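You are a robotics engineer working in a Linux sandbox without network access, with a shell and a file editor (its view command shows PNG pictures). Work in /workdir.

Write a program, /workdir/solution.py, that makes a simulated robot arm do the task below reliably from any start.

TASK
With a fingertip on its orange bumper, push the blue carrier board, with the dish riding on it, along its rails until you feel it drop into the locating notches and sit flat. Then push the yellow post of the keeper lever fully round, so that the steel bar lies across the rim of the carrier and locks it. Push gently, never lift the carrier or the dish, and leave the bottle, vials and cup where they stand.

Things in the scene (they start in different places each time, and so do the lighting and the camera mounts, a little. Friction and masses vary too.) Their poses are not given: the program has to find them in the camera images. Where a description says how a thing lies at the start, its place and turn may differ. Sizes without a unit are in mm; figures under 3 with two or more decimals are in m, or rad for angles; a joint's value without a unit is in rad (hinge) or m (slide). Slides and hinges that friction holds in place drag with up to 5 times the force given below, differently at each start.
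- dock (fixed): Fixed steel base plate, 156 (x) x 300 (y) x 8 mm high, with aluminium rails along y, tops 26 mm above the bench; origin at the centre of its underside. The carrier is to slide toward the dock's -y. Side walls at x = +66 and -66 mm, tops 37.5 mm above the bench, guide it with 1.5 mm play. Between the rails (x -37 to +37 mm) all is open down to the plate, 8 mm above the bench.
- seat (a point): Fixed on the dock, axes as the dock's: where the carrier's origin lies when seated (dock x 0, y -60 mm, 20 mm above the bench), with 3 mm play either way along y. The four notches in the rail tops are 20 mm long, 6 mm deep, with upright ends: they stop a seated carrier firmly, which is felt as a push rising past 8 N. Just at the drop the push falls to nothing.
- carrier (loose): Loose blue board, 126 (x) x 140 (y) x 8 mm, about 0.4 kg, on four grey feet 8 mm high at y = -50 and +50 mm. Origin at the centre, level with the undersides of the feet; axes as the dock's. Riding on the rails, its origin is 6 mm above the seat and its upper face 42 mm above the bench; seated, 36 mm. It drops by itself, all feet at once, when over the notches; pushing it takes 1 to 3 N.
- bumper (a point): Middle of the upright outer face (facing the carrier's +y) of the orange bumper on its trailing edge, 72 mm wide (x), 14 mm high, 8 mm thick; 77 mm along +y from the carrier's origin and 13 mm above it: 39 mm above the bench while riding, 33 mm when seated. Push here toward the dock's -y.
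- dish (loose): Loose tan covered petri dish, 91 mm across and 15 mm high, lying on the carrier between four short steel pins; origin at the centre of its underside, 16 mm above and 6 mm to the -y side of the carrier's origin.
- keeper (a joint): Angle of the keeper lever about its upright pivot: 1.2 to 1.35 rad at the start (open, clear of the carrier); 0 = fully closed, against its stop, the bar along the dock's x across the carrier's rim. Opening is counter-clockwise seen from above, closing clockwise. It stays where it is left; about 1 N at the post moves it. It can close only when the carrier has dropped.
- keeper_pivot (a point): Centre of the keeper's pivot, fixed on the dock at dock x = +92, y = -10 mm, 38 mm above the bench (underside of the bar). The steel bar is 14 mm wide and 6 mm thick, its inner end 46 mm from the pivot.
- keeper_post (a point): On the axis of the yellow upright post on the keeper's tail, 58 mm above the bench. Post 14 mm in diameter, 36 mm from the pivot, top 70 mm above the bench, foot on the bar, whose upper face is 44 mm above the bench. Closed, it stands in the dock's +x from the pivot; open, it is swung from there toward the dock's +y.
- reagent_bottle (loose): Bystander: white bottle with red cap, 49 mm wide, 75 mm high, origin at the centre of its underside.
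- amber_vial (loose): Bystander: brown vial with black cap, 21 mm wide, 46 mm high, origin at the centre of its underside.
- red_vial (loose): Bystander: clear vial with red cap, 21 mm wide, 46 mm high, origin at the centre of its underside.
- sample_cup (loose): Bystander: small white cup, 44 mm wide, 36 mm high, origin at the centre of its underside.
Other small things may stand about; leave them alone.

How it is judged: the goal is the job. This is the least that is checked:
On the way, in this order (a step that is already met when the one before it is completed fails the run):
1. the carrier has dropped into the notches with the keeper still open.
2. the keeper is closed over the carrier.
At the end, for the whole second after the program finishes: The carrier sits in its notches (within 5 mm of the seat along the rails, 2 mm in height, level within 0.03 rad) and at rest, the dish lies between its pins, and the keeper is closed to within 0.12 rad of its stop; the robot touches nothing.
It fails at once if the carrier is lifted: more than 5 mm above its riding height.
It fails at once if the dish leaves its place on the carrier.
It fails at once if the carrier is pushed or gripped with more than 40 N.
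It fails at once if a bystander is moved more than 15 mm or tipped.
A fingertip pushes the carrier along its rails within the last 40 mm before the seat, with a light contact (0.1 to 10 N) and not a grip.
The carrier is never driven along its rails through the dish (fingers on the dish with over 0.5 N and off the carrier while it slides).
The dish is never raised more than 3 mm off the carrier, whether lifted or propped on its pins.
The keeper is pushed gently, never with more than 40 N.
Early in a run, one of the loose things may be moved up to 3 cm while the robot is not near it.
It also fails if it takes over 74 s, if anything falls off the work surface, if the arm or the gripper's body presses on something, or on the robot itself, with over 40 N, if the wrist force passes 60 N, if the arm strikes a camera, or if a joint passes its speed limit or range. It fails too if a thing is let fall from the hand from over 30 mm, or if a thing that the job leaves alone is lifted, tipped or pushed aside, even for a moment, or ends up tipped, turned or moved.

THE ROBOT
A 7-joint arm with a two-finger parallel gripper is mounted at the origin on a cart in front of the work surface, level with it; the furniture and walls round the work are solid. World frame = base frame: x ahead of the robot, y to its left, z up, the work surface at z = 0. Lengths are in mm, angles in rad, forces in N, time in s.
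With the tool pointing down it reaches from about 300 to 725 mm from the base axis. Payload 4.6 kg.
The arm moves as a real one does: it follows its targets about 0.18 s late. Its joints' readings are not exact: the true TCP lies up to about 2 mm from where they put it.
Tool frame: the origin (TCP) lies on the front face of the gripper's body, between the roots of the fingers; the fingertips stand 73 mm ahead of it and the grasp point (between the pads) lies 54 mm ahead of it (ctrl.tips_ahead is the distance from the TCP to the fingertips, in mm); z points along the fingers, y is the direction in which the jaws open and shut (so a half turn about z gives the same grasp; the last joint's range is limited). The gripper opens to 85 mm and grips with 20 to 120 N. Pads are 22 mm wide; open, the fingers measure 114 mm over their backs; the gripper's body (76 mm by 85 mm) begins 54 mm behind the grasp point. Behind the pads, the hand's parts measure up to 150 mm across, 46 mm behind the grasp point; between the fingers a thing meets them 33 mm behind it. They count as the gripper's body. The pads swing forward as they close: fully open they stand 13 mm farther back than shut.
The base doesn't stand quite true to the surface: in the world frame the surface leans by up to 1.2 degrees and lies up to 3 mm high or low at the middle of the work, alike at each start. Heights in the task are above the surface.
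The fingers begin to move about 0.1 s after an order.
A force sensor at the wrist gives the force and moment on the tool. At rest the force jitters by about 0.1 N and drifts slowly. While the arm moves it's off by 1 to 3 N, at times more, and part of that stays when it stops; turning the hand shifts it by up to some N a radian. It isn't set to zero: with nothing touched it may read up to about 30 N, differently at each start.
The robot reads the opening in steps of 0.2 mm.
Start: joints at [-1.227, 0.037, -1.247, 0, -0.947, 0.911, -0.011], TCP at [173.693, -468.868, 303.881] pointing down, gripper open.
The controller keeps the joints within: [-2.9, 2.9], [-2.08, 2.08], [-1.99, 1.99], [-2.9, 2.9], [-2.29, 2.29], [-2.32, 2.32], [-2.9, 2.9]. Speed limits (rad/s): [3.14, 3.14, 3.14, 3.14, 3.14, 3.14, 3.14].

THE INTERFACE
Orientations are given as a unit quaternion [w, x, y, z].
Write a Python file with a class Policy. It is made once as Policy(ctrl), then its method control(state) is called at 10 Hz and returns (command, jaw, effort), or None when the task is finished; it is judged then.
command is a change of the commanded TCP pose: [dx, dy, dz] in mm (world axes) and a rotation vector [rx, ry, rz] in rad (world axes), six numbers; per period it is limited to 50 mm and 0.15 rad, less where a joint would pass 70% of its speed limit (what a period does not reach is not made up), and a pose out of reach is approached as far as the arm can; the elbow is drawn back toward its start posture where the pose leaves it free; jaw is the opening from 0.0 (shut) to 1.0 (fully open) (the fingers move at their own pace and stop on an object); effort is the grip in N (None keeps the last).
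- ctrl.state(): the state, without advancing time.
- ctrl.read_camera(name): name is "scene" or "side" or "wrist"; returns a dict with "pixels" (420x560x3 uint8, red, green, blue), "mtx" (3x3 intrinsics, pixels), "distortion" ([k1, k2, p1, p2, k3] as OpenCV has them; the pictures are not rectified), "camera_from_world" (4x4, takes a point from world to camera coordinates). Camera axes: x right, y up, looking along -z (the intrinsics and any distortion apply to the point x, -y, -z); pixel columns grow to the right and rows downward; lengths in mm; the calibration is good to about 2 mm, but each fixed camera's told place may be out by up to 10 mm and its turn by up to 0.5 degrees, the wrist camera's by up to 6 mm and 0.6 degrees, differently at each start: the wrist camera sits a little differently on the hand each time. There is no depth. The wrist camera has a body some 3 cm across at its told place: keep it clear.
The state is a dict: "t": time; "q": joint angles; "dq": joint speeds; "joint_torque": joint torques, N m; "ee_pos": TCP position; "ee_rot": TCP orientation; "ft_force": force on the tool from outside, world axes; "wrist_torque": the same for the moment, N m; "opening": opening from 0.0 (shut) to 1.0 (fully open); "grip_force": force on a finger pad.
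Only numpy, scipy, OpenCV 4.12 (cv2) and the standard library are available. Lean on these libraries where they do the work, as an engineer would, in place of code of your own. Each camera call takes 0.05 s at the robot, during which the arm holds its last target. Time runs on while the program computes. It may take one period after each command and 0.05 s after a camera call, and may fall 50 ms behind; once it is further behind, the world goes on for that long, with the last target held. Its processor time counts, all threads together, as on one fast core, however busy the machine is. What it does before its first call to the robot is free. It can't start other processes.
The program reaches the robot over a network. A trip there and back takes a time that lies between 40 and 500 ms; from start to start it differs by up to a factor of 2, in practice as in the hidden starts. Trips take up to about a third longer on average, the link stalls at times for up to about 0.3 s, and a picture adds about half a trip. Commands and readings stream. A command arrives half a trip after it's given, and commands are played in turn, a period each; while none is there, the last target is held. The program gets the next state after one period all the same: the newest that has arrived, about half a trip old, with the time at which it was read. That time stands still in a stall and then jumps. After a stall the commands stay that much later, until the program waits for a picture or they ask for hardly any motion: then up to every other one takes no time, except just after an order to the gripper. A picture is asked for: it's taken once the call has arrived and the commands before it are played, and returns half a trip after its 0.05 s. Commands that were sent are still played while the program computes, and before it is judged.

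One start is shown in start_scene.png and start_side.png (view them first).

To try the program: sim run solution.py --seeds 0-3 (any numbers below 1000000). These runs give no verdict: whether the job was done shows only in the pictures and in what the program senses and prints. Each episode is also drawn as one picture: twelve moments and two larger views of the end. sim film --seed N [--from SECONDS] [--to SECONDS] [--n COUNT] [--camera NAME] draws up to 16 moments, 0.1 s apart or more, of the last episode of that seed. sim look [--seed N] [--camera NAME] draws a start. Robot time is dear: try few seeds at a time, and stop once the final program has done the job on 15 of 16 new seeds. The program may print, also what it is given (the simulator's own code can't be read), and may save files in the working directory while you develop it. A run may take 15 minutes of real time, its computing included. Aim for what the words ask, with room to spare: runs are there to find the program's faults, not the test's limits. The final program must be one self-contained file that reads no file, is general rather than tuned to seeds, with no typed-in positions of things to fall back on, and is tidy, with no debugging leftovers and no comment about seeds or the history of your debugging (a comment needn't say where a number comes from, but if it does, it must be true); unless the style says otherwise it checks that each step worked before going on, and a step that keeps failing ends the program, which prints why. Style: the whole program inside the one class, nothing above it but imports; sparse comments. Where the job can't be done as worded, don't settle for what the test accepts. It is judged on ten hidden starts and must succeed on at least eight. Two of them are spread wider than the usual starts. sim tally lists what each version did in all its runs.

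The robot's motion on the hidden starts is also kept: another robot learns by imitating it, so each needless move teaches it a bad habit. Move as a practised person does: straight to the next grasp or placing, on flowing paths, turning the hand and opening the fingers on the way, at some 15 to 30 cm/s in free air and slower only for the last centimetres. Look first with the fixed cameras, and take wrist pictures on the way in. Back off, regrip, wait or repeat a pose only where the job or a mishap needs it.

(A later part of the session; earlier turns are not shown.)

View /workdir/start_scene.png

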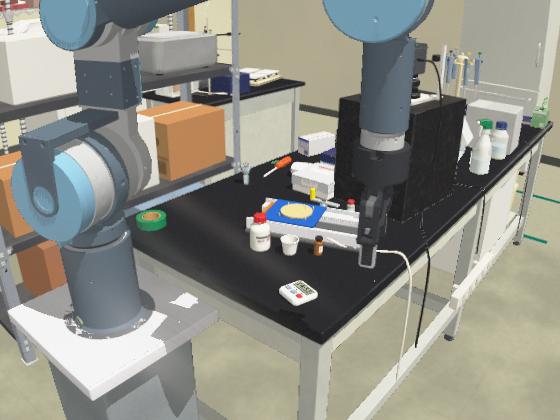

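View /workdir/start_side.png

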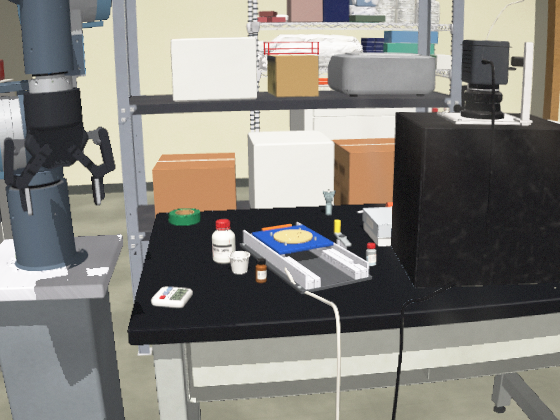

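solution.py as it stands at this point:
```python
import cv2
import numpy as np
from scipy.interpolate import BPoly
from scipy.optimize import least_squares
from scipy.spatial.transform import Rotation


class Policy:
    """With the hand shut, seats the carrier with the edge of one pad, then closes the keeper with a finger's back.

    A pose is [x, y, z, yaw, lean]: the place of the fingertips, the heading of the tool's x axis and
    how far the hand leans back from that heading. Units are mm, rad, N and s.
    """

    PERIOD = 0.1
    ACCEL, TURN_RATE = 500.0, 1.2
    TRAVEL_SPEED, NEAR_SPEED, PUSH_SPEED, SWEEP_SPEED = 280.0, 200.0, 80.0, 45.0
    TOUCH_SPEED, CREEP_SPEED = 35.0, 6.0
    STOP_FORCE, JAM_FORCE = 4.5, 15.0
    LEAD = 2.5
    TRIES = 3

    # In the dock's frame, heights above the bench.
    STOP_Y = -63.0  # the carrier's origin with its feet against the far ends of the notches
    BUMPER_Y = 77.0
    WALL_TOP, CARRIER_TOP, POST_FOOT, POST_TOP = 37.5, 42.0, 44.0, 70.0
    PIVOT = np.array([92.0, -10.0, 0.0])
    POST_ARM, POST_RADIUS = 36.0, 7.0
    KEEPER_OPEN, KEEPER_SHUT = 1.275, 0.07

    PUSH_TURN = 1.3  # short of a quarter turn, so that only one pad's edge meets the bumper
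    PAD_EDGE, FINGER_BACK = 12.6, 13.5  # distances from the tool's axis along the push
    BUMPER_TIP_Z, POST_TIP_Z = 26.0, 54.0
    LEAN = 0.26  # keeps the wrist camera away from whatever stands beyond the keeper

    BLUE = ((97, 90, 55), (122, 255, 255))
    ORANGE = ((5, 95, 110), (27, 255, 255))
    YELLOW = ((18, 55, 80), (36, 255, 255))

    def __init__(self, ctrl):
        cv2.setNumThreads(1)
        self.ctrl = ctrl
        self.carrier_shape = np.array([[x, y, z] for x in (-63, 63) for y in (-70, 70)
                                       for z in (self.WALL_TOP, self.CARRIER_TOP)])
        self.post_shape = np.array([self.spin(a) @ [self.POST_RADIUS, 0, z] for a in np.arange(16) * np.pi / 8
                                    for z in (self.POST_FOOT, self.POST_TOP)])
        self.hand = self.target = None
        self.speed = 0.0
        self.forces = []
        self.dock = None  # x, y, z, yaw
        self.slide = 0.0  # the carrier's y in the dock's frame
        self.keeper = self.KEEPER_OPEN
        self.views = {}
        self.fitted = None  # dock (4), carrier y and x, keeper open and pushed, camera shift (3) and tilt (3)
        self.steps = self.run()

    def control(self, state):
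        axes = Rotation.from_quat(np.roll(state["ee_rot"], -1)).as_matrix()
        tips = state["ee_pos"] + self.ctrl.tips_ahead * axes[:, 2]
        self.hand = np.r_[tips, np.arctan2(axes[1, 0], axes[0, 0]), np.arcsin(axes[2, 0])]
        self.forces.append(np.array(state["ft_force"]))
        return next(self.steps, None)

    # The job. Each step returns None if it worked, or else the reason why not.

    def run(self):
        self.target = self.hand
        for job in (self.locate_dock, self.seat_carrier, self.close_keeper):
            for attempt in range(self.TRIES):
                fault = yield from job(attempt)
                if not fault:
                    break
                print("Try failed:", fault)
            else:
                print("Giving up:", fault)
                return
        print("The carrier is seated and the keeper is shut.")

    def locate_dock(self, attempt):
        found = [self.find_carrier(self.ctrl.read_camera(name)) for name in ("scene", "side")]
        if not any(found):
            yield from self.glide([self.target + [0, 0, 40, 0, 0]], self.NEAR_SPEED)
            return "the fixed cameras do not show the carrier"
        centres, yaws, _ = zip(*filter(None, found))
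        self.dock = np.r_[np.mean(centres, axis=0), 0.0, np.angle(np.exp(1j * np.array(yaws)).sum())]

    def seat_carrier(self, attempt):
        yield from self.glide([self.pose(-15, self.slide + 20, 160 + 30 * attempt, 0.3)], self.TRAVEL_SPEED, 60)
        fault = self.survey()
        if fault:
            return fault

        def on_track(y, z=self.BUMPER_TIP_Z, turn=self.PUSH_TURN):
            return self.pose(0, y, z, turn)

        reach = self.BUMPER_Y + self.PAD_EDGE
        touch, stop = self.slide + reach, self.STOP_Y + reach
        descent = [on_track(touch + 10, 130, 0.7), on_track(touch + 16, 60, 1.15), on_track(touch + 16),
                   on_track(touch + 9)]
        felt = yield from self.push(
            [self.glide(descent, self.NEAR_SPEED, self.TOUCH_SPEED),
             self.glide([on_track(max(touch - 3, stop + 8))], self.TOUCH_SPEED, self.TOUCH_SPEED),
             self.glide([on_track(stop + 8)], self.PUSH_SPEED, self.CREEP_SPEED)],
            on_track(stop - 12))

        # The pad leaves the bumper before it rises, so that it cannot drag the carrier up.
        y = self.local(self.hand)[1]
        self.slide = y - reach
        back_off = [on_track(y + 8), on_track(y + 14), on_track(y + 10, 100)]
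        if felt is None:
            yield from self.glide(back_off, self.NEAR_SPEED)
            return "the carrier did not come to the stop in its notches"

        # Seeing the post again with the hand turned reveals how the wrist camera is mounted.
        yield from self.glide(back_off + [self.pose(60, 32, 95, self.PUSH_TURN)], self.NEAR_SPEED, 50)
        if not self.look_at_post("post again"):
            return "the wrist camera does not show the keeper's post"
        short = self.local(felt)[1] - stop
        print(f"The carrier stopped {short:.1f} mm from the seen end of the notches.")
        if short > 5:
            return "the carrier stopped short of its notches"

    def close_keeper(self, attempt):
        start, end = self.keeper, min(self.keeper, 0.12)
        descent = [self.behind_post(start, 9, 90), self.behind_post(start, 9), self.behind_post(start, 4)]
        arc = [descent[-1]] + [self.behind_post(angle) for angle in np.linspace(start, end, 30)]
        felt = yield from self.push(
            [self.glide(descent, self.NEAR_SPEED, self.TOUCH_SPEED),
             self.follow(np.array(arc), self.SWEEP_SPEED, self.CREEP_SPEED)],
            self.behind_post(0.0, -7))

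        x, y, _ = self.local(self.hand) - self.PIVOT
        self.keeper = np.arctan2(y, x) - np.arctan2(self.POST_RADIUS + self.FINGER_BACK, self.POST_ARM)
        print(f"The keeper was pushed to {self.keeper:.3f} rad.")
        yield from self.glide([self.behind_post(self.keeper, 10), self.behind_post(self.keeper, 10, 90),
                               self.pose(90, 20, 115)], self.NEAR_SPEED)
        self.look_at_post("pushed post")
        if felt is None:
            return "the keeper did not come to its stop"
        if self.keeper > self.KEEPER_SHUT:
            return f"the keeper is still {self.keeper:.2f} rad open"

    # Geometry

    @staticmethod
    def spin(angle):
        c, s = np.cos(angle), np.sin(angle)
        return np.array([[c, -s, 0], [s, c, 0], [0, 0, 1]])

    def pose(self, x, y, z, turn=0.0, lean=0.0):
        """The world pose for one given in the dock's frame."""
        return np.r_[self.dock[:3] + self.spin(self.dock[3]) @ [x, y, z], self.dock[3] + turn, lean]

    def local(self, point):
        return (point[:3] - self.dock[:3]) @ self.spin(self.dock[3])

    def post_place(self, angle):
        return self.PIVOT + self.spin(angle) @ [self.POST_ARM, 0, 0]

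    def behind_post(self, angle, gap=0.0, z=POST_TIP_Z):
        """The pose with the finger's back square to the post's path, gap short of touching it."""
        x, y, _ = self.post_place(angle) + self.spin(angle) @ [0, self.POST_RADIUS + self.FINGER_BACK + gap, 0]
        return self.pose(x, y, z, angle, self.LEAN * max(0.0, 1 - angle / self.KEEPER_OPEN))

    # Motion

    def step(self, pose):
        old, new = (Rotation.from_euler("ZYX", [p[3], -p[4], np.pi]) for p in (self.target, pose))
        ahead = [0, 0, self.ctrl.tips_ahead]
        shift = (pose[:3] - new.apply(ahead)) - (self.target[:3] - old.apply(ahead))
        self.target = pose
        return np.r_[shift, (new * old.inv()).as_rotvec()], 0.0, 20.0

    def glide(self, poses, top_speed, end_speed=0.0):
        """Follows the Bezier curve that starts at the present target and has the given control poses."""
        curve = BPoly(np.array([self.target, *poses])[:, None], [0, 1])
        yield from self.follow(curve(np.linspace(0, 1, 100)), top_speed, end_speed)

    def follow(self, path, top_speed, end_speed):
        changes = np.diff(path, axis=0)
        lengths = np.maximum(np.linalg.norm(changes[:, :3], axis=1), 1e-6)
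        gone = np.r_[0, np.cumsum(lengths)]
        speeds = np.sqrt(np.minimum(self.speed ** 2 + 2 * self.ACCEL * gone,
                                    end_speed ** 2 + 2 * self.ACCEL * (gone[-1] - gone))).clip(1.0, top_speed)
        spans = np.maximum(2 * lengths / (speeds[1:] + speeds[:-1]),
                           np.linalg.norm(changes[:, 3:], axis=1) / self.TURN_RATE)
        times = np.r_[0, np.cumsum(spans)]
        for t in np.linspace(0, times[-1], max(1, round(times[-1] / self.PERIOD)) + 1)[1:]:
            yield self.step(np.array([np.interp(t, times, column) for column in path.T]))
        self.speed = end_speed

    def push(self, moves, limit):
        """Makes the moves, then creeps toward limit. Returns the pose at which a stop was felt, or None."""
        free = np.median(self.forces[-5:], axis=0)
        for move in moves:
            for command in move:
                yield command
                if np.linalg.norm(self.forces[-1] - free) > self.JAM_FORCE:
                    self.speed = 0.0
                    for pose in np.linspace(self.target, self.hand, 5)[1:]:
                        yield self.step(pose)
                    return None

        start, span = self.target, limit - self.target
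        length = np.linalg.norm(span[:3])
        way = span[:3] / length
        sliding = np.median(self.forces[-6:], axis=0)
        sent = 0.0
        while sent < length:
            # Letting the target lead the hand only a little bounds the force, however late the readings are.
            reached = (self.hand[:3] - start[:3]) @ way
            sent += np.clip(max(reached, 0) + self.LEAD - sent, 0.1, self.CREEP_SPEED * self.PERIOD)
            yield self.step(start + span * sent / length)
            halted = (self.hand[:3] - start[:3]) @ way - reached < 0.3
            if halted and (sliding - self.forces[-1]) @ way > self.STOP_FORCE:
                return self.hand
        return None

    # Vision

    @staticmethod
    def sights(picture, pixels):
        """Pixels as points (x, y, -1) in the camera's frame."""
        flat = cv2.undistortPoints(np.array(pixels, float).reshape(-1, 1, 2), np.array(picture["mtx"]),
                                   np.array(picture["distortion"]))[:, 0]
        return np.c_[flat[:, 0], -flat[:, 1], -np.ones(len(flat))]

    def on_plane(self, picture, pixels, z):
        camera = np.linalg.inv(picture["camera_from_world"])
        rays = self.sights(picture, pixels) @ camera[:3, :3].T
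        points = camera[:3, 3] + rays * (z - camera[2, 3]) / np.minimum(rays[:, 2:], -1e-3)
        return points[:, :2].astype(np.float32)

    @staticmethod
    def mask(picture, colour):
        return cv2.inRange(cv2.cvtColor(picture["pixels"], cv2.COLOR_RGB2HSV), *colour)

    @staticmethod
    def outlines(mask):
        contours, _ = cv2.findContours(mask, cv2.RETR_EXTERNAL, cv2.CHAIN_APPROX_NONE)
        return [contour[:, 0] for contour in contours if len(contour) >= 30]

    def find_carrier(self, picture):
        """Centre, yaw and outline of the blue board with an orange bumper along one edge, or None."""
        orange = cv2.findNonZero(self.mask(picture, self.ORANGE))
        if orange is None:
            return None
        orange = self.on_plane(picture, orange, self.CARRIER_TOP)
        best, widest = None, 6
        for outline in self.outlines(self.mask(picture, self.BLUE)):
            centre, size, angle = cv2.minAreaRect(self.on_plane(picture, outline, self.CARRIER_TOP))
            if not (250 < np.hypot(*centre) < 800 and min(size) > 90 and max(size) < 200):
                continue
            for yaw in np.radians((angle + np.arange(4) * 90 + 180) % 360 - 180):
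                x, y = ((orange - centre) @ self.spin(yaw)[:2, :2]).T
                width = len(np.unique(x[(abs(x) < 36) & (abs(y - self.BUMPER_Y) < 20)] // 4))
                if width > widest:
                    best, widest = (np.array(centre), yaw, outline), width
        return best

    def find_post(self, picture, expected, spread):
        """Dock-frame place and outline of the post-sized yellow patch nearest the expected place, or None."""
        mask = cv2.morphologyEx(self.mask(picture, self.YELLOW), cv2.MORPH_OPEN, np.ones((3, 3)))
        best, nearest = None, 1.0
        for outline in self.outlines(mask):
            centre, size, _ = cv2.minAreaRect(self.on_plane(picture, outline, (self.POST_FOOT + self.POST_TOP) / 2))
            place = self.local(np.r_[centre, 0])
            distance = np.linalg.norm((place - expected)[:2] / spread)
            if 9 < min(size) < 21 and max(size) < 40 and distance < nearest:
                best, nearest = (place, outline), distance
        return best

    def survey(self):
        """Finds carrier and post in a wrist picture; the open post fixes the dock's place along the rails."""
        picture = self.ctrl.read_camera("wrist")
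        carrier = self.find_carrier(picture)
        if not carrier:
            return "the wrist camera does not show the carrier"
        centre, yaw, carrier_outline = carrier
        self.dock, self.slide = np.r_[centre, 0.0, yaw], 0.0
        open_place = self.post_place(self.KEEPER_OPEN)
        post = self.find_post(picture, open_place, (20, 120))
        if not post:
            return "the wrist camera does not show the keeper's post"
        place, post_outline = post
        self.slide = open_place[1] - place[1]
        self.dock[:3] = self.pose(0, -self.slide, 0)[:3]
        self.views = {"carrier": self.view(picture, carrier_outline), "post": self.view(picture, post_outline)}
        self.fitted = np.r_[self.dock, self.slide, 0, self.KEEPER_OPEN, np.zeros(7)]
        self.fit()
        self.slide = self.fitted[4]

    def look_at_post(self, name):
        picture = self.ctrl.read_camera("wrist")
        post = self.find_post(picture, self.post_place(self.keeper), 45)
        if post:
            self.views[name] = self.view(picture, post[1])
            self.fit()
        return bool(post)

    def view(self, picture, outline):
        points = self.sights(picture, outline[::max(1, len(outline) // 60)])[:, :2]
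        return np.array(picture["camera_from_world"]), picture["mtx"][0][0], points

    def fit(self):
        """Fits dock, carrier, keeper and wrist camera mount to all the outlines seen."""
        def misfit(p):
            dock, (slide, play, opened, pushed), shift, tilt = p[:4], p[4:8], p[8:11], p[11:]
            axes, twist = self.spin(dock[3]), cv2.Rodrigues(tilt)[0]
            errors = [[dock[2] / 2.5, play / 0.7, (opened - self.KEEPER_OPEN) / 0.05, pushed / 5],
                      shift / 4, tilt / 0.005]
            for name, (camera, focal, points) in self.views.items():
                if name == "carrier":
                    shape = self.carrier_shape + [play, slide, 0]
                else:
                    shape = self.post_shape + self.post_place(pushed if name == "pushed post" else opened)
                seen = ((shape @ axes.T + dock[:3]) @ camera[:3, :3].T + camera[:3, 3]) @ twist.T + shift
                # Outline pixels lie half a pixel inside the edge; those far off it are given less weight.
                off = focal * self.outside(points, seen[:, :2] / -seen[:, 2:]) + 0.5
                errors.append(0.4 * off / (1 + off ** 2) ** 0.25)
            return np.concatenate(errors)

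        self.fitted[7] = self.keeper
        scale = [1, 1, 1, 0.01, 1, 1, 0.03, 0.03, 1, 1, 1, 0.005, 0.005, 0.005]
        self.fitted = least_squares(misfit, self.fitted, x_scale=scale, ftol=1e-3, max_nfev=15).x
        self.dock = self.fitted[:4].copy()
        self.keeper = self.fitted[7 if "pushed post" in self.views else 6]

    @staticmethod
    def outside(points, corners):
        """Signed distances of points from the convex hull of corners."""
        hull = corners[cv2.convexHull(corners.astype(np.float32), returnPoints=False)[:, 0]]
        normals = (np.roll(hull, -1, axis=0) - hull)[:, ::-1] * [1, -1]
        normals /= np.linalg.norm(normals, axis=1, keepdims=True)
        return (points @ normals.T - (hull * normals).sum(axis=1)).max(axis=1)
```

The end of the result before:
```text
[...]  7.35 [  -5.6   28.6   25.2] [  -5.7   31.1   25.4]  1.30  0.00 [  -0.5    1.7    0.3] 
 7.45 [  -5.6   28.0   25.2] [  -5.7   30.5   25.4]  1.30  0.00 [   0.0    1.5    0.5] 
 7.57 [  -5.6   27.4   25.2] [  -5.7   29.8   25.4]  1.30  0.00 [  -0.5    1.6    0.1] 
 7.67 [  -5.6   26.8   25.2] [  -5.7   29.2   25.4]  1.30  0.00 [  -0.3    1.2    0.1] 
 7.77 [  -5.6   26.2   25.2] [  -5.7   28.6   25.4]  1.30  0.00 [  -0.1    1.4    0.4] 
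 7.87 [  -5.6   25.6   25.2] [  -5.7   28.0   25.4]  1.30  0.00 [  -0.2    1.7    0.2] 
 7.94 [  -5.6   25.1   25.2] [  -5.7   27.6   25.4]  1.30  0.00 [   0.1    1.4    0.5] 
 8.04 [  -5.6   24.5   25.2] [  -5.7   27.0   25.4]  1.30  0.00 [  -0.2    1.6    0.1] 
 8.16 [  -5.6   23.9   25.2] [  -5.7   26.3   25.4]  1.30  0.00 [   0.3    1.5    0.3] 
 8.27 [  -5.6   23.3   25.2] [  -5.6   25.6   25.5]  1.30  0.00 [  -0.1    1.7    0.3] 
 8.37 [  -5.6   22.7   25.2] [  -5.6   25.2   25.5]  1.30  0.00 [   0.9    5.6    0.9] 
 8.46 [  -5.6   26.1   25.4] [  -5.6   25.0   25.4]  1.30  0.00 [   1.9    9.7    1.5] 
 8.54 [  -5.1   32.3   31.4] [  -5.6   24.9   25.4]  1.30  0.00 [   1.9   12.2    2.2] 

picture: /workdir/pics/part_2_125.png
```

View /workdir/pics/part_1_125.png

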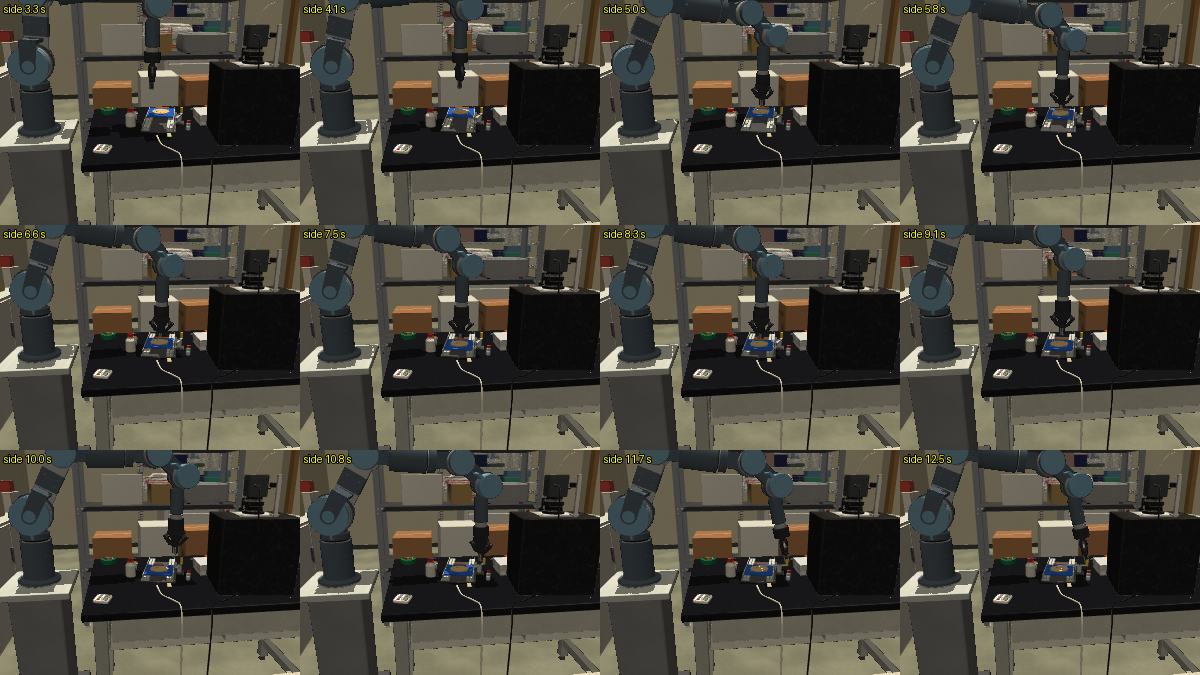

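```bash
cd /workdir; python3 - <<'E'
s=open('solution.py').read()
def rep(a,b):
    global s
    assert s.count(a)==1,a
    s=s.replace(a,b)
rep("self.pose(-15, self.slide + 20","self.pose(-8, self.slide + 20")
rep('''        if not self.look_at_post("post again"):
            return "the wrist camera does not show the keeper's post"
        short = self.local(felt)[1] - stop
        print(f"The carrier stopped {short:.1f} mm from the seen end of the notches.")
        if short > 5:
            return "the carrier stopped short of its notches"
''','''        calibrated = self.look_at_post("post again")
        short = self.local(felt)[1] - stop
        if calibrated and short > 5:
            return f"the carrier stopped {short:.0f} mm short of the end of its notches"
        print(f"Carrier seated: its stop was felt {abs(short):.1f} mm from where it was expected.")
''')
rep('''        print(f"The keeper was pushed to {self.keeper:.3f} rad.")
''','')
rep('''            return f"the keeper is still {self.keeper:.2f} rad open"
''','''            return f"the keeper is still {self.keeper:.2f} rad open"
        print("Keeper shut against its stop.")
''')
rep('''        print("The carrier is seated and the keeper is shut.")
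''','')
rep("max(size) < 40 and distance < nearest:","max(size) < 40 and outline.min() > 1 and distance < nearest:")
open('solution.py','w').write(s)
E
cat solution.py > dev/fault.py; cat >> dev/fault.py <<'E'

Base = Policy
class Policy(Base):
    n = 0; m = 0
    def control(s, st):
        st = dict(st)
        if s.hand is not None and s.dock is not None and s.fitted is not None:
            x, y, z = s.local(s.hand)
            if s.n == 0 and z < 30 and y < 70: s.n = 1; st['ft_force'] = st['ft_force'] + [0, 25, 0]
            elif s.n == 1 and z < 58 and x > 100: s.n = 2; st['ft_force'] = st['ft_force'] + [0, 25, 0]
        return Base.control(s, st)
    def survey(s):
        s.m += 1
        return "injected" if s.m == 1 else Base.survey(s)
    def fit(s):
        Base.fit(s); print(np.round(s.fitted, 2).tolist())
E
sim run dev/fault.py --seeds 2
```

```text
seed 2: ran (17.67 s)
  peaks (forces smoothed over 0.04 s; joint_speed as a share of its limit): {'wrist_N': 13.36, 'joint_speed': 0.38}
  printed:
    Try failed: injected
    [509.27, -0.9, -0.4, -0.28, 33.26, -0.25, 1.23, -0.0, -0.0, 0.3, -0.99, 0.0, 0.0, 0.0]
    [515.26, -1.2, 0.07, -0.28, 33.48, -0.19, 1.24, -0.0, -0.15, -5.47, -1.43, 0.0, 0.0, 0.0]
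    Carrier seated: its stop was felt 0.0 mm from where it was expected.
    [513.89, 1.2, 0.78, -0.29, 32.48, 0.07, 1.24, 0.34, 0.65, -6.03, 0.78, 0.0, 0.0, 0.0]
    Try failed: the keeper did not come to its stop
    [513.98, 1.48, 0.84, -0.29, 32.22, 0.11, 1.24, -0.0, 0.56, -6.18, 0.97, 0.0, 0.0, 0.0]
    Keeper shut against its stop.
seed 2 drawn, picture: /workdir/pics/film_16_2.png
1 run
```

```bash
cd /workdir; sed -i 's/z < 30 and y < 70/z < 30 and y < 118/; s/s.m == 1 else/False else/; s/s.n == 1 and/False and/' dev/fault.py; sim run dev/fault.py --seeds 2
```

```text
seed 2: ran (18.73 s)
  peaks (forces smoothed over 0.04 s; joint_speed as a share of its limit): {'wrist_N': 14.46, 'joint_speed': 0.37}
  printed:
    [509.58, 0.58, -0.56, -0.28, 32.52, -0.27, 1.23, -0.0, -0.0, 0.41, -1.37, 0.0, 0.0, 0.0]
    Try failed: the carrier did not come to the stop in its notches
    [509.22, -2.47, -0.49, -0.27, -9.41, -0.25, 1.23, 0.0, -0.0, 0.36, -1.19, 0.0, 0.0, 0.0]
    [514.92, -1.52, 0.0, -0.27, -8.96, -0.2, 1.24, 0.0, 0.35, -5.41, -1.6, 0.0, 0.0, 0.0]
    Carrier seated: its stop was felt 0.4 mm from where it was expected.
    [513.36, 0.25, 0.78, -0.28, -9.32, 0.11, 1.24, 0.02, 1.52, -6.01, 0.7, 0.0, 0.0, 0.0]
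    Keeper shut against its stop.
seed 2 drawn, picture: /workdir/pics/film_17_2.png
1 run
```

```bash
cd /workdir; sim run solution.py --seeds 5000-5015 | tee dev/final.txt; python3 - <<'E'
import cv2,re,numpy as np
fs=re.findall(r'picture: (\S+)',open('dev/final.txt').read())
W=[];S=[]
for f in fs:
    im=cv2.imread(f);W.append((255*(im[775:1075,60:560]/255)**.7).astype('u1'));S.append(cv2.resize(im[860:1010,780:1030],None,fx=2,fy=2,interpolation=cv2.INTER_CUBIC))
for n,T in(('a',W),('b',S)):cv2.imwrite(f'dev/{n}.png',np.vstack([np.hstack(T[i:i+4]) for i in range(0,len(T),4)]))
E
```

View /workdir/dev/a.png

View /workdir/dev/b.png

```text
seed 5000: ran (14.52 s)
  peaks (forces smoothed over 0.04 s; joint_speed as a share of its limit): {'wrist_N': 14.31, 'joint_speed': 0.36}
  printed:
    Carrier seated: its stop was felt 0.3 mm from where it was expected.
    Keeper shut against its stop.
seed 5001: ran (14.26 s)
  peaks (forces smoothed over 0.04 s; joint_speed as a share of its limit): {'wrist_N': 16.26, 'joint_speed': 0.37}
  printed:
    Carrier seated: its stop was felt 0.4 mm from where it was expected.
    Keeper shut against its stop.
seed 5002: ran (15.12 s)
  peaks (forces smoothed over 0.04 s; joint_speed as a share of its limit): {'wrist_N': 16.42, 'joint_speed': 0.38}
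  printed:
    Carrier seated: its stop was felt 0.8 mm from where it was expected.
    Keeper shut against its stop.
seed 5003: ran (15.95 s)
  peaks (forces smoothed over 0.04 s; joint_speed as a share of its limit): {'wrist_N': 18.21, 'joint_speed': 0.35}
  printed:
    Carrier seated: its stop was felt 0.1 mm from where it was expected.
    Keeper shut against its stop.
seed 5004: ran (14.31 s)
  peaks (forces smoothed over 0.04 s; joint_speed as a share of its limit): {'wrist_N': 16.94, 'joint_speed': 0.35}
  printed:
    Carrier seated: its stop was felt 1.0 mm from where it was expected.
    Keeper shut against its stop.
seed 5005: ran (14.93 s)
  peaks (forces smoothed over 0.04 s; joint_speed as a share of its limit): {'wrist_N': 17.52, 'joint_speed': 0.35}
  printed:
    Carrier seated: its stop was felt 0.2 mm from where it was expected.
    Keeper shut against its stop.
seed 5006: ran (15.72 s)
  peaks (forces smoothed over 0.04 s; joint_speed as a share of its limit): {'wrist_N': 17.23, 'joint_speed': 0.36}
  printed:
    Carrier seated: its stop was felt 0.4 mm from where it was expected.
    Keeper shut against its stop.
seed 5007: ran (15.77 s)
  peaks (forces smoothed over 0.04 s; joint_speed as a share of its limit): {'wrist_N': 18.13, 'joint_speed': 0.36}
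  printed:
    Carrier seated: its stop was felt 1.5 mm from where it was expected.
    Keeper shut against its stop.
seed 5008: ran (15.87 s)
  peaks (forces smoothed over 0.04 s; joint_speed as a share of its limit): {'wrist_N': 16.6, 'joint_speed': 0.34}
  printed:
    Carrier seated: its stop was felt 0.3 mm from where it was expected.
    Keeper shut against its stop.
seed 5009: ran (14.52 s)
  peaks (forces smoothed over 0.04 s; joint_speed as a share of its limit): {'wrist_N': 12.86, 'joint_speed': 0.37}
  printed:
    Carrier seated: its stop was felt 0.7 mm from where it was expected.
    Keeper shut against its stop.
seed 5010: ran (14.3 s)
  peaks (forces smoothed over 0.04 s; joint_speed as a share of its limit): {'wrist_N': 15.04, 'joint_speed': 0.35}
  printed:
    Carrier seated: its stop was felt 0.7 mm from where it was expected.
    Keeper shut against its stop.
seed 5011: ran (16.07 s)
  peaks (forces smoothed over 0.04 s; joint_speed as a share of its limit): {'wrist_N': 14.53, 'joint_speed': 0.38}
  printed:
    Carrier seated: its stop was felt 3.2 mm from where it was expected.
    Keeper shut against its stop.
seed 5012: ran (14.56 s)
  peaks (forces smoothed over 0.04 s; joint_speed as a share of its limit): {'wrist_N': 15.48, 'joint_speed': 0.36}
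  printed:
    Carrier seated: its stop was felt 0.6 mm from where it was expected.
    Keeper shut against its stop.
seed 5013: ran (15.47 s)
  peaks (forces smoothed over 0.04 s; joint_speed as a share of its limit): {'wrist_N': 13.52, 'joint_speed': 0.4}
  printed:
    Carrier seated: its stop was felt 1.7 mm from where it was expected.
    Keeper shut against its stop.
seed 5014: ran (14.22 s)
  peaks (forces smoothed over 0.04 s; joint_speed as a share of its limit): {'wrist_N': 19.95, 'joint_speed': 0.34}
  printed:
    Carrier seated: its stop was felt 1.2 mm from where it was expected.
    Keeper shut against its stop.
seed 5015: ran (14.15 s)
  peaks (forces smoothed over 0.04 s; joint_speed as a share of its limit): {'wrist_N': 16.86, 'joint_speed': 0.35}
  printed:
    Carrier seated: its stop was felt 0.2 mm from where it was expected.
    Keeper shut against its stop.
seed 5000 drawn, picture: /workdir/pics/film_33_5000.png
seed 5001 drawn, picture: /workdir/pics/film_33_5001.png
seed 5002 drawn, picture: /workdir/pics/film_33_5002.png
seed 5003 drawn, picture: /workdir/pics/film_33_5003.png
seed 5004 drawn, picture: /workdir/pics/film_33_5004.png
seed 5005 drawn, picture: /workdir/pics/film_33_5005.png
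seed 5006 drawn, picture: /workdir/pics/film_33_5006.png
seed 5007 drawn, picture: /workdir/pics/film_33_5007.png
seed 5008 drawn, picture: /workdir/pics/film_33_5008.png
seed 5009 drawn, picture: /workdir/pics/film_33_5009.png
seed 5010 drawn, picture: /workdir/pics/film_33_5010.png
seed 5011 drawn, picture: /workdir/pics/film_33_5011.png
seed 5012 drawn, picture: /workdir/pics/film_33_5012.png
seed 5013 drawn, picture: /workdir/pics/film_33_5013.png
seed 5014 drawn, picture: /workdir/pics/film_33_5014.png
seed 5015 drawn, picture: /workdir/pics/film_33_5015.png
16 run
```

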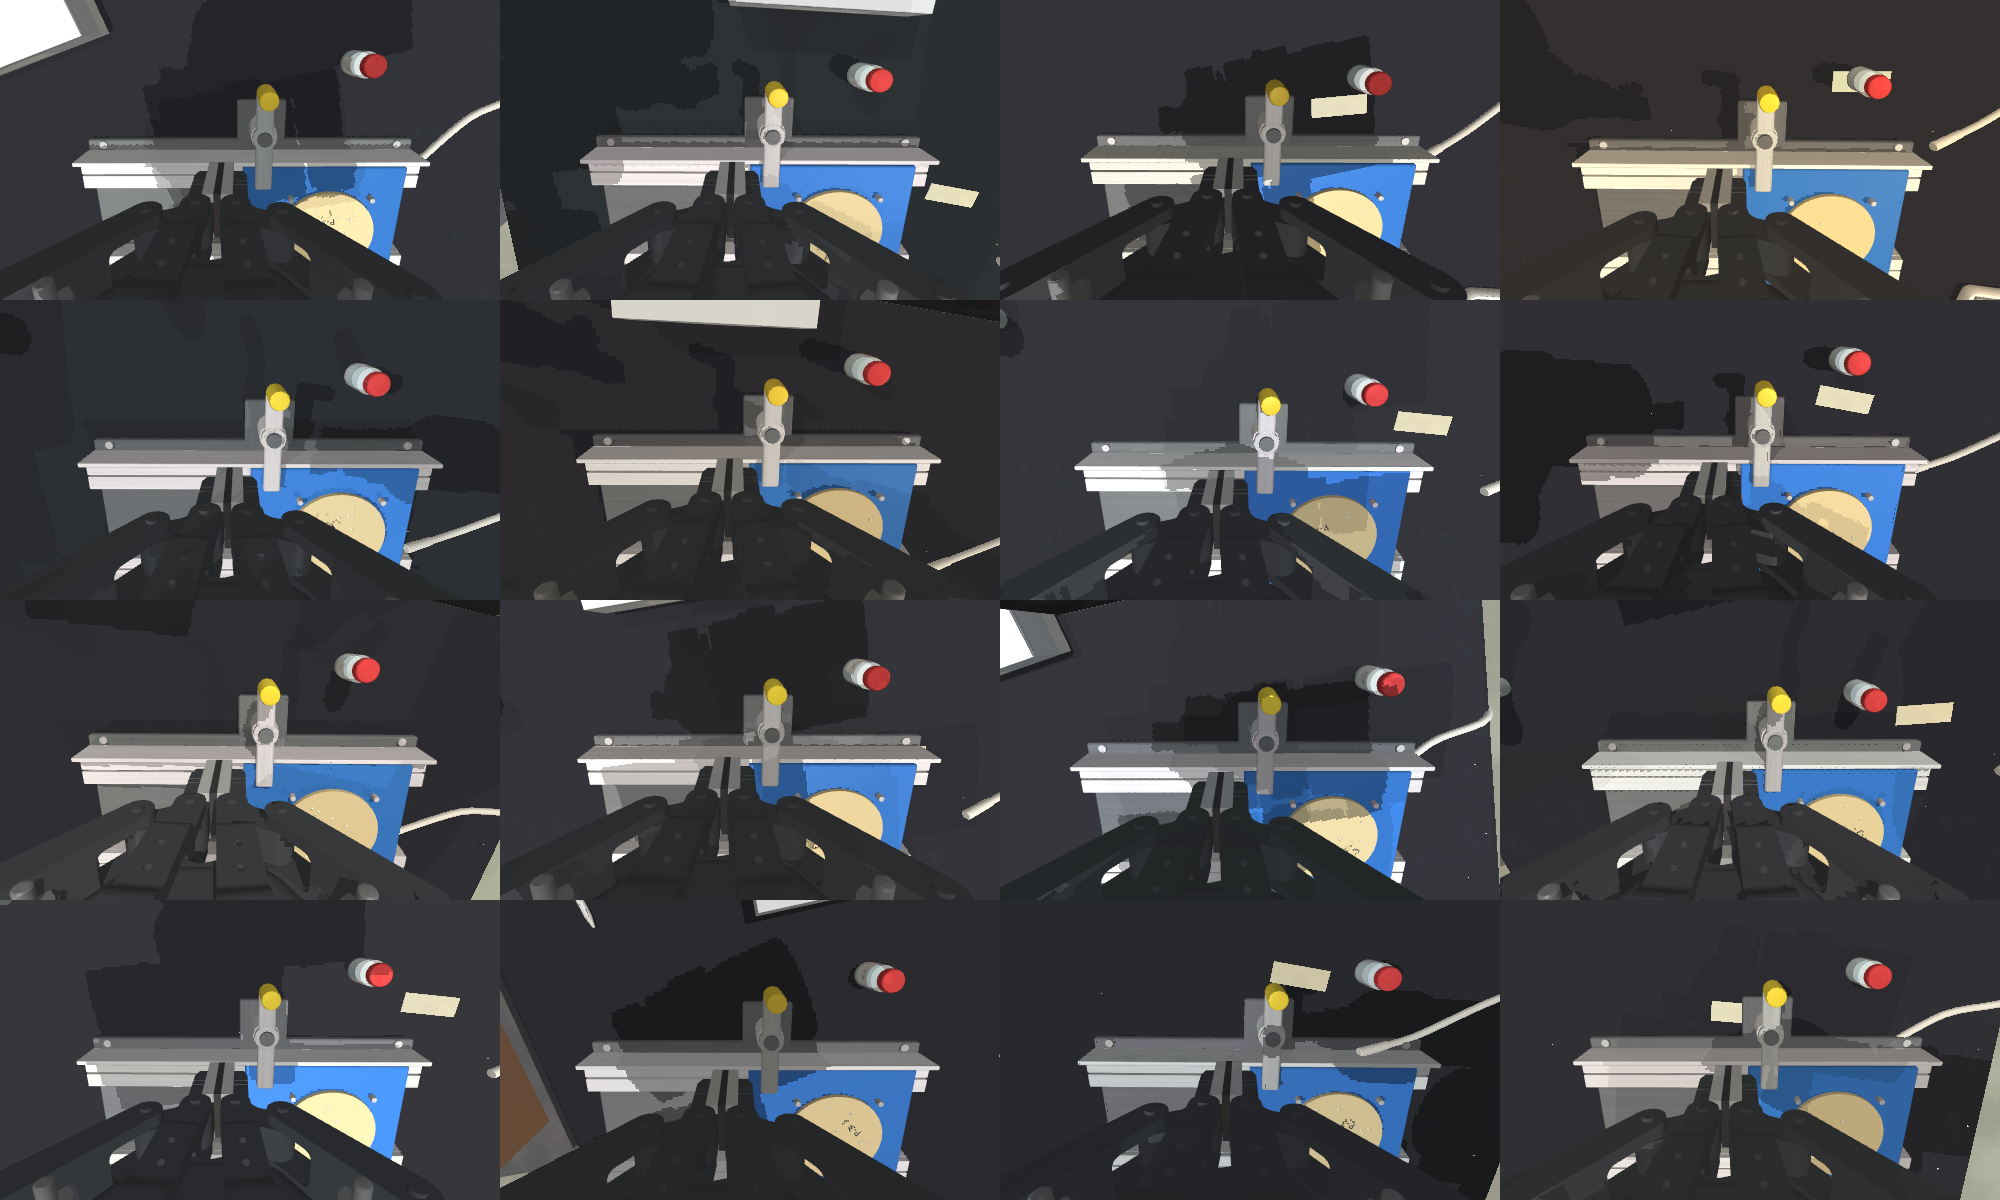

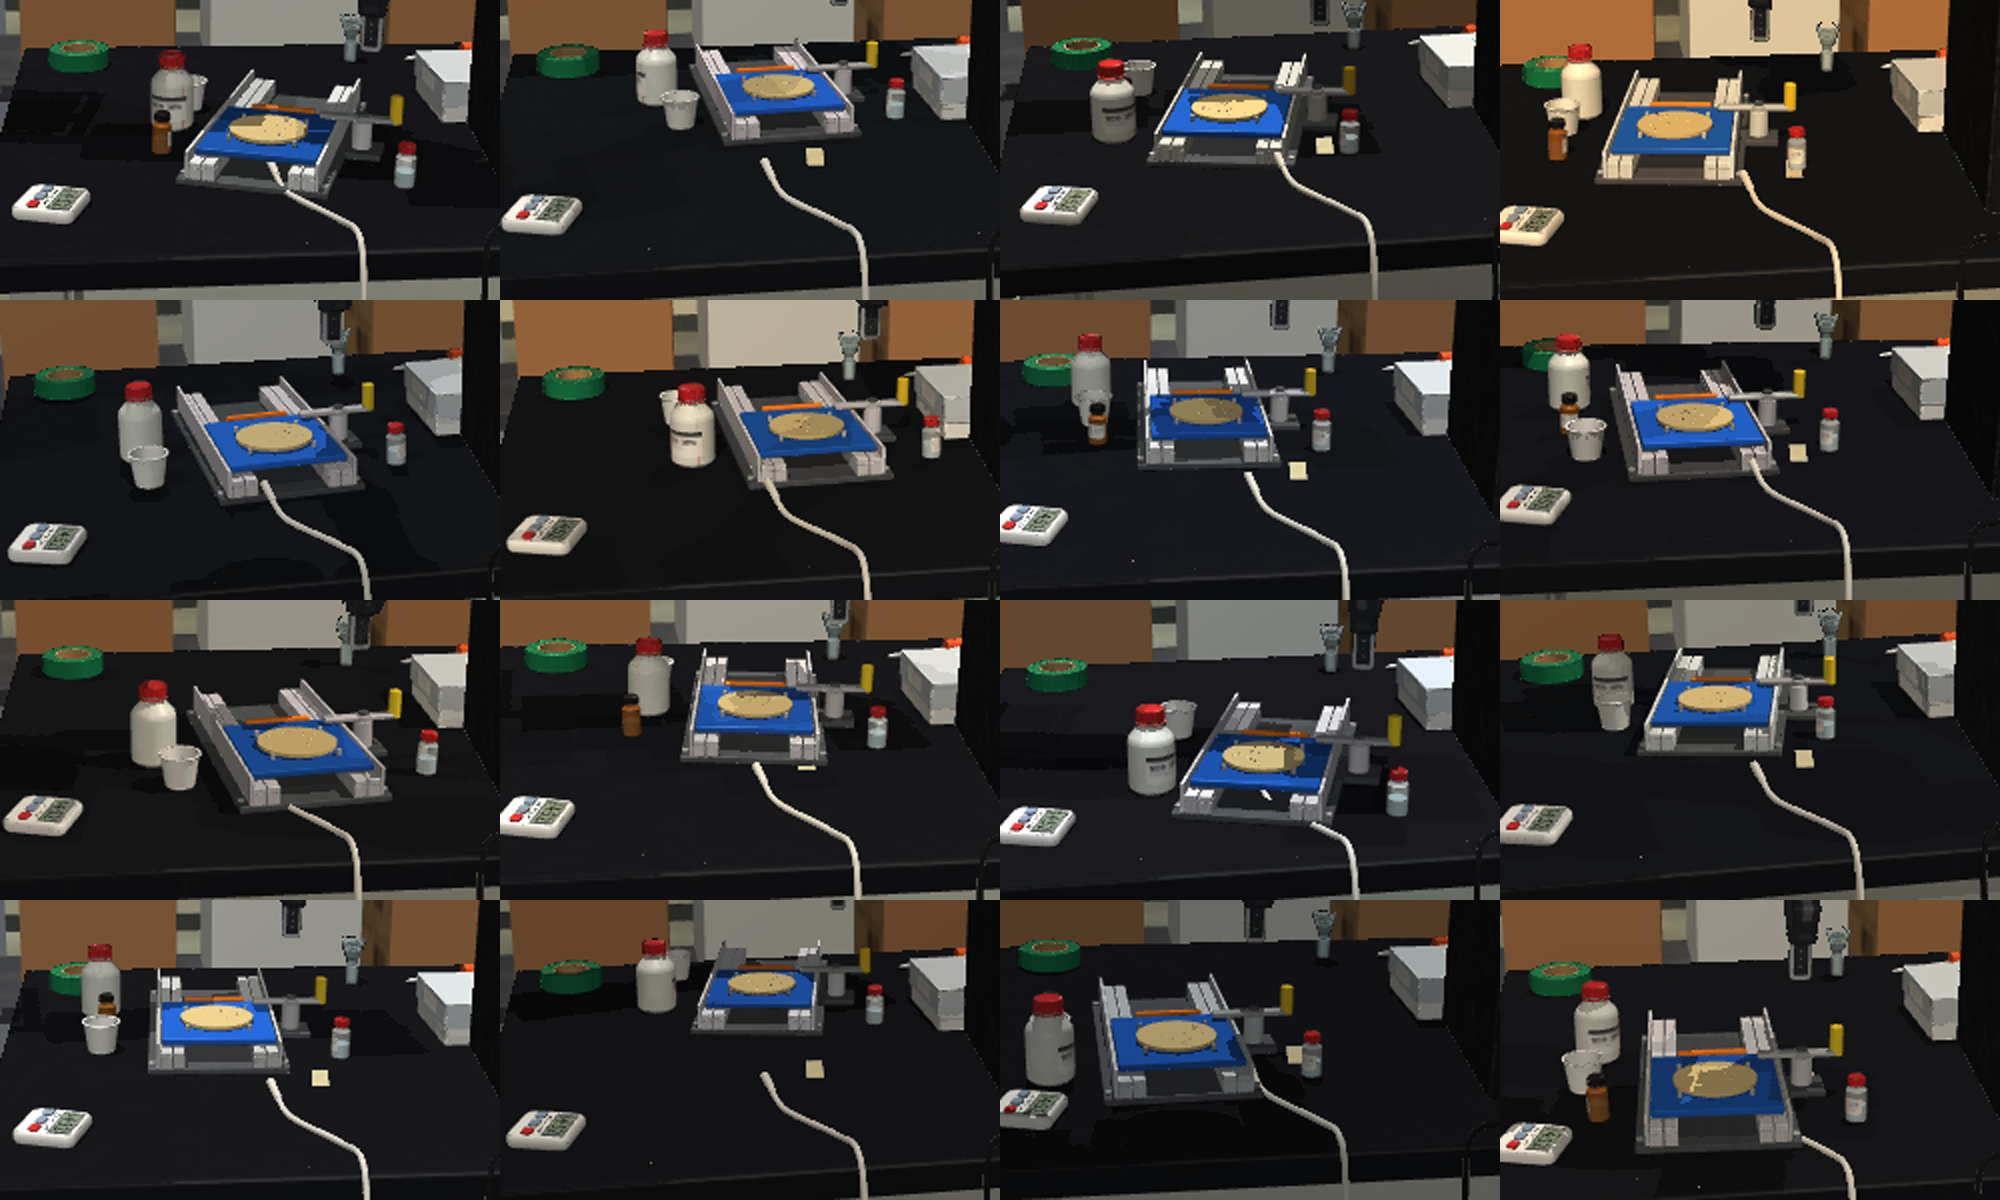

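```bash
cd /workdir; sim tally; sed -n 1,140p solution.py; awk 'length>120' solution.py
```

```text
version 1, dev/probe.py: 4 runs, on seeds 0-3; peak wrist force 0 N, highest fall 0 mm, largest shift of a thing to be left alone 0 mm
version 2, dev/trial.py: 2 runs, on seeds 0-1; peak wrist force 1 N, highest fall 0 mm, largest shift of a thing to be left alone 0 mm
version 3, dev/trial.py: 2 runs, on seeds 0-1; peak wrist force 14 N, highest fall 2 mm, largest shift of a thing to be left alone 0 mm
version 4, dev/trial.py: 4 runs, on seeds 111,114,117,132; peak wrist force 16 N, highest fall 2 mm, largest shift of a thing to be left alone 0 mm
version 5, dev/trial.py: 3 runs, on seeds 1,125,130; peak wrist force 18 N, highest fall 0 mm, largest shift of a thing to be left alone 0 mm
version 6, dev/fault.py: 1 runs, on seeds 2; peak wrist force 13 N, highest fall 0 mm, largest shift of a thing to be left alone 0 mm
version 7, dev/fault.py: 1 runs, on seeds 2; peak wrist force 14 N, highest fall 1 mm, largest shift of a thing to be left alone 0 mm
version 8, solution.py as it stands: 16 runs, on seeds 5000-5015; peak wrist force 20 N, highest fall 1 mm, largest shift of a thing to be left alone 0 mm
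import cv2
import numpy as np
from scipy.interpolate import BPoly
from scipy.optimize import least_squares
from scipy.spatial.transform import Rotation


class Policy:
    """With the hand shut, seats the carrier with the edge of one pad, then closes the keeper with a finger's back.

    A pose is [x, y, z, yaw, lean]: the place of the fingertips, the heading of the tool's x axis and
    how far the hand leans back from that heading. Units are mm, rad, N and s.
    """

    PERIOD = 0.1
    ACCEL, TURN_RATE = 500.0, 1.2
    TRAVEL_SPEED, NEAR_SPEED, PUSH_SPEED, SWEEP_SPEED = 280.0, 200.0, 80.0, 45.0
    TOUCH_SPEED, CREEP_SPEED = 35.0, 6.0
    STOP_FORCE, JAM_FORCE = 4.5, 15.0
    LEAD = 2.5
    TRIES = 3

    # In the dock's frame, heights above the bench.
    STOP_Y = -63.0  # the carrier's origin with its feet against the far ends of the notches
    BUMPER_Y = 77.0
    WALL_TOP, CARRIER_TOP, POST_FOOT, POST_TOP = 37.5, 42.0, 44.0, 70.0
    PIVOT = np.array([92.0, -10.0, 0.0])
    POST_ARM, POST_RADIUS = 36.0, 7.0
    KEEPER_OPEN, KEEPER_SHUT = 1.275, 0.07

    PUSH_TURN = 1.3  # short of a quarter turn, so that only one pad's edge meets the bumper
    PAD_EDGE, FINGER_BACK = 12.6, 13.5  # distances from the tool's axis along the push
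    BUMPER_TIP_Z, POST_TIP_Z = 26.0, 54.0
    LEAN = 0.26  # keeps the wrist camera away from whatever stands beyond the keeper

    BLUE = ((97, 90, 55), (122, 255, 255))
    ORANGE = ((5, 95, 110), (27, 255, 255))
    YELLOW = ((18, 55, 80), (36, 255, 255))

    def __init__(self, ctrl):
        cv2.setNumThreads(1)
        self.ctrl = ctrl
        self.carrier_shape = np.array([[x, y, z] for x in (-63, 63) for y in (-70, 70)
                                       for z in (self.WALL_TOP, self.CARRIER_TOP)])
        self.post_shape = np.array([self.spin(a) @ [self.POST_RADIUS, 0, z] for a in np.arange(16) * np.pi / 8
                                    for z in (self.POST_FOOT, self.POST_TOP)])
        self.hand = self.target = None
        self.speed = 0.0
        self.forces = []
        self.dock = None  # x, y, z, yaw
        self.slide = 0.0  # the carrier's y in the dock's frame
        self.keeper = self.KEEPER_OPEN
        self.views = {}
        self.fitted = None  # dock (4), carrier y and x, keeper open and pushed, camera shift (3) and tilt (3)
        self.steps = self.run()

    def control(self, state):
        axes = Rotation.from_quat(np.roll(state["ee_rot"], -1)).as_matrix()
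        tips = state["ee_pos"] + self.ctrl.tips_ahead * axes[:, 2]
        self.hand = np.r_[tips, np.arctan2(axes[1, 0], axes[0, 0]), np.arcsin(axes[2, 0])]
        self.forces.append(np.array(state["ft_force"]))
        return next(self.steps, None)

    # The job. Each step returns None if it worked, or else the reason why not.

    def run(self):
        self.target = self.hand
        for job in (self.locate_dock, self.seat_carrier, self.close_keeper):
            for attempt in range(self.TRIES):
                fault = yield from job(attempt)
                if not fault:
                    break
                print("Try failed:", fault)
            else:
                print("Giving up:", fault)
                return

    def locate_dock(self, attempt):
        found = [self.find_carrier(self.ctrl.read_camera(name)) for name in ("scene", "side")]
        if not any(found):
            yield from self.glide([self.target + [0, 0, 40, 0, 0]], self.NEAR_SPEED)
            return "the fixed cameras do not show the carrier"
        centres, yaws, _ = zip(*filter(None, found))
        self.dock = np.r_[np.mean(centres, axis=0), 0.0, np.angle(np.exp(1j * np.array(yaws)).sum())]

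    def seat_carrier(self, attempt):
        yield from self.glide([self.pose(-8, self.slide + 20, 160 + 30 * attempt, 0.3)], self.TRAVEL_SPEED, 60)
        fault = self.survey()
        if fault:
            return fault

        def on_track(y, z=self.BUMPER_TIP_Z, turn=self.PUSH_TURN):
            return self.pose(0, y, z, turn)

        reach = self.BUMPER_Y + self.PAD_EDGE
        touch, stop = self.slide + reach, self.STOP_Y + reach
        descent = [on_track(touch + 10, 130, 0.7), on_track(touch + 16, 60, 1.15), on_track(touch + 16),
                   on_track(touch + 9)]
        felt = yield from self.push(
            [self.glide(descent, self.NEAR_SPEED, self.TOUCH_SPEED),
             self.glide([on_track(max(touch - 3, stop + 8))], self.TOUCH_SPEED, self.TOUCH_SPEED),
             self.glide([on_track(stop + 8)], self.PUSH_SPEED, self.CREEP_SPEED)],
            on_track(stop - 12))

        # The pad leaves the bumper before it rises, so that it cannot drag the carrier up.
        y = self.local(self.hand)[1]
        self.slide = y - reach
        back_off = [on_track(y + 8), on_track(y + 14), on_track(y + 10, 100)]
        if felt is None:
            yield from self.glide(back_off, self.NEAR_SPEED)
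            return "the carrier did not come to the stop in its notches"

        # Seeing the post again with the hand turned reveals how the wrist camera is mounted.
        yield from self.glide(back_off + [self.pose(60, 32, 95, self.PUSH_TURN)], self.NEAR_SPEED, 50)
        calibrated = self.look_at_post("post again")
        short = self.local(felt)[1] - stop
        if calibrated and short > 5:
            return f"the carrier stopped {short:.0f} mm short of the end of its notches"
        print(f"Carrier seated: its stop was felt {abs(short):.1f} mm from where it was expected.")

    def close_keeper(self, attempt):
        start, end = self.keeper, min(self.keeper, 0.12)
        descent = [self.behind_post(start, 9, 90), self.behind_post(start, 9), self.behind_post(start, 4)]
        arc = [descent[-1]] + [self.behind_post(angle) for angle in np.linspace(start, end, 30)]
        felt = yield from self.push(
            [self.glide(descent, self.NEAR_SPEED, self.TOUCH_SPEED),
             self.follow(np.array(arc), self.SWEEP_SPEED, self.CREEP_SPEED)],
            self.behind_post(0.0, -7))

        x, y, _ = self.local(self.hand) - self.PIVOT
        self.keeper = np.arctan2(y, x) - np.arctan2(self.POST_RADIUS + self.FINGER_BACK, self.POST_ARM)
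        yield from self.glide([self.behind_post(self.keeper, 10), self.behind_post(self.keeper, 10, 90),
                               self.pose(90, 20, 115)], self.NEAR_SPEED)
        self.look_at_post("pushed post")
        if felt is None:
            return "the keeper did not come to its stop"
        if self.keeper > self.KEEPER_SHUT:
            return f"the keeper is still {self.keeper:.2f} rad open"
        print("Keeper shut against its stop.")
```

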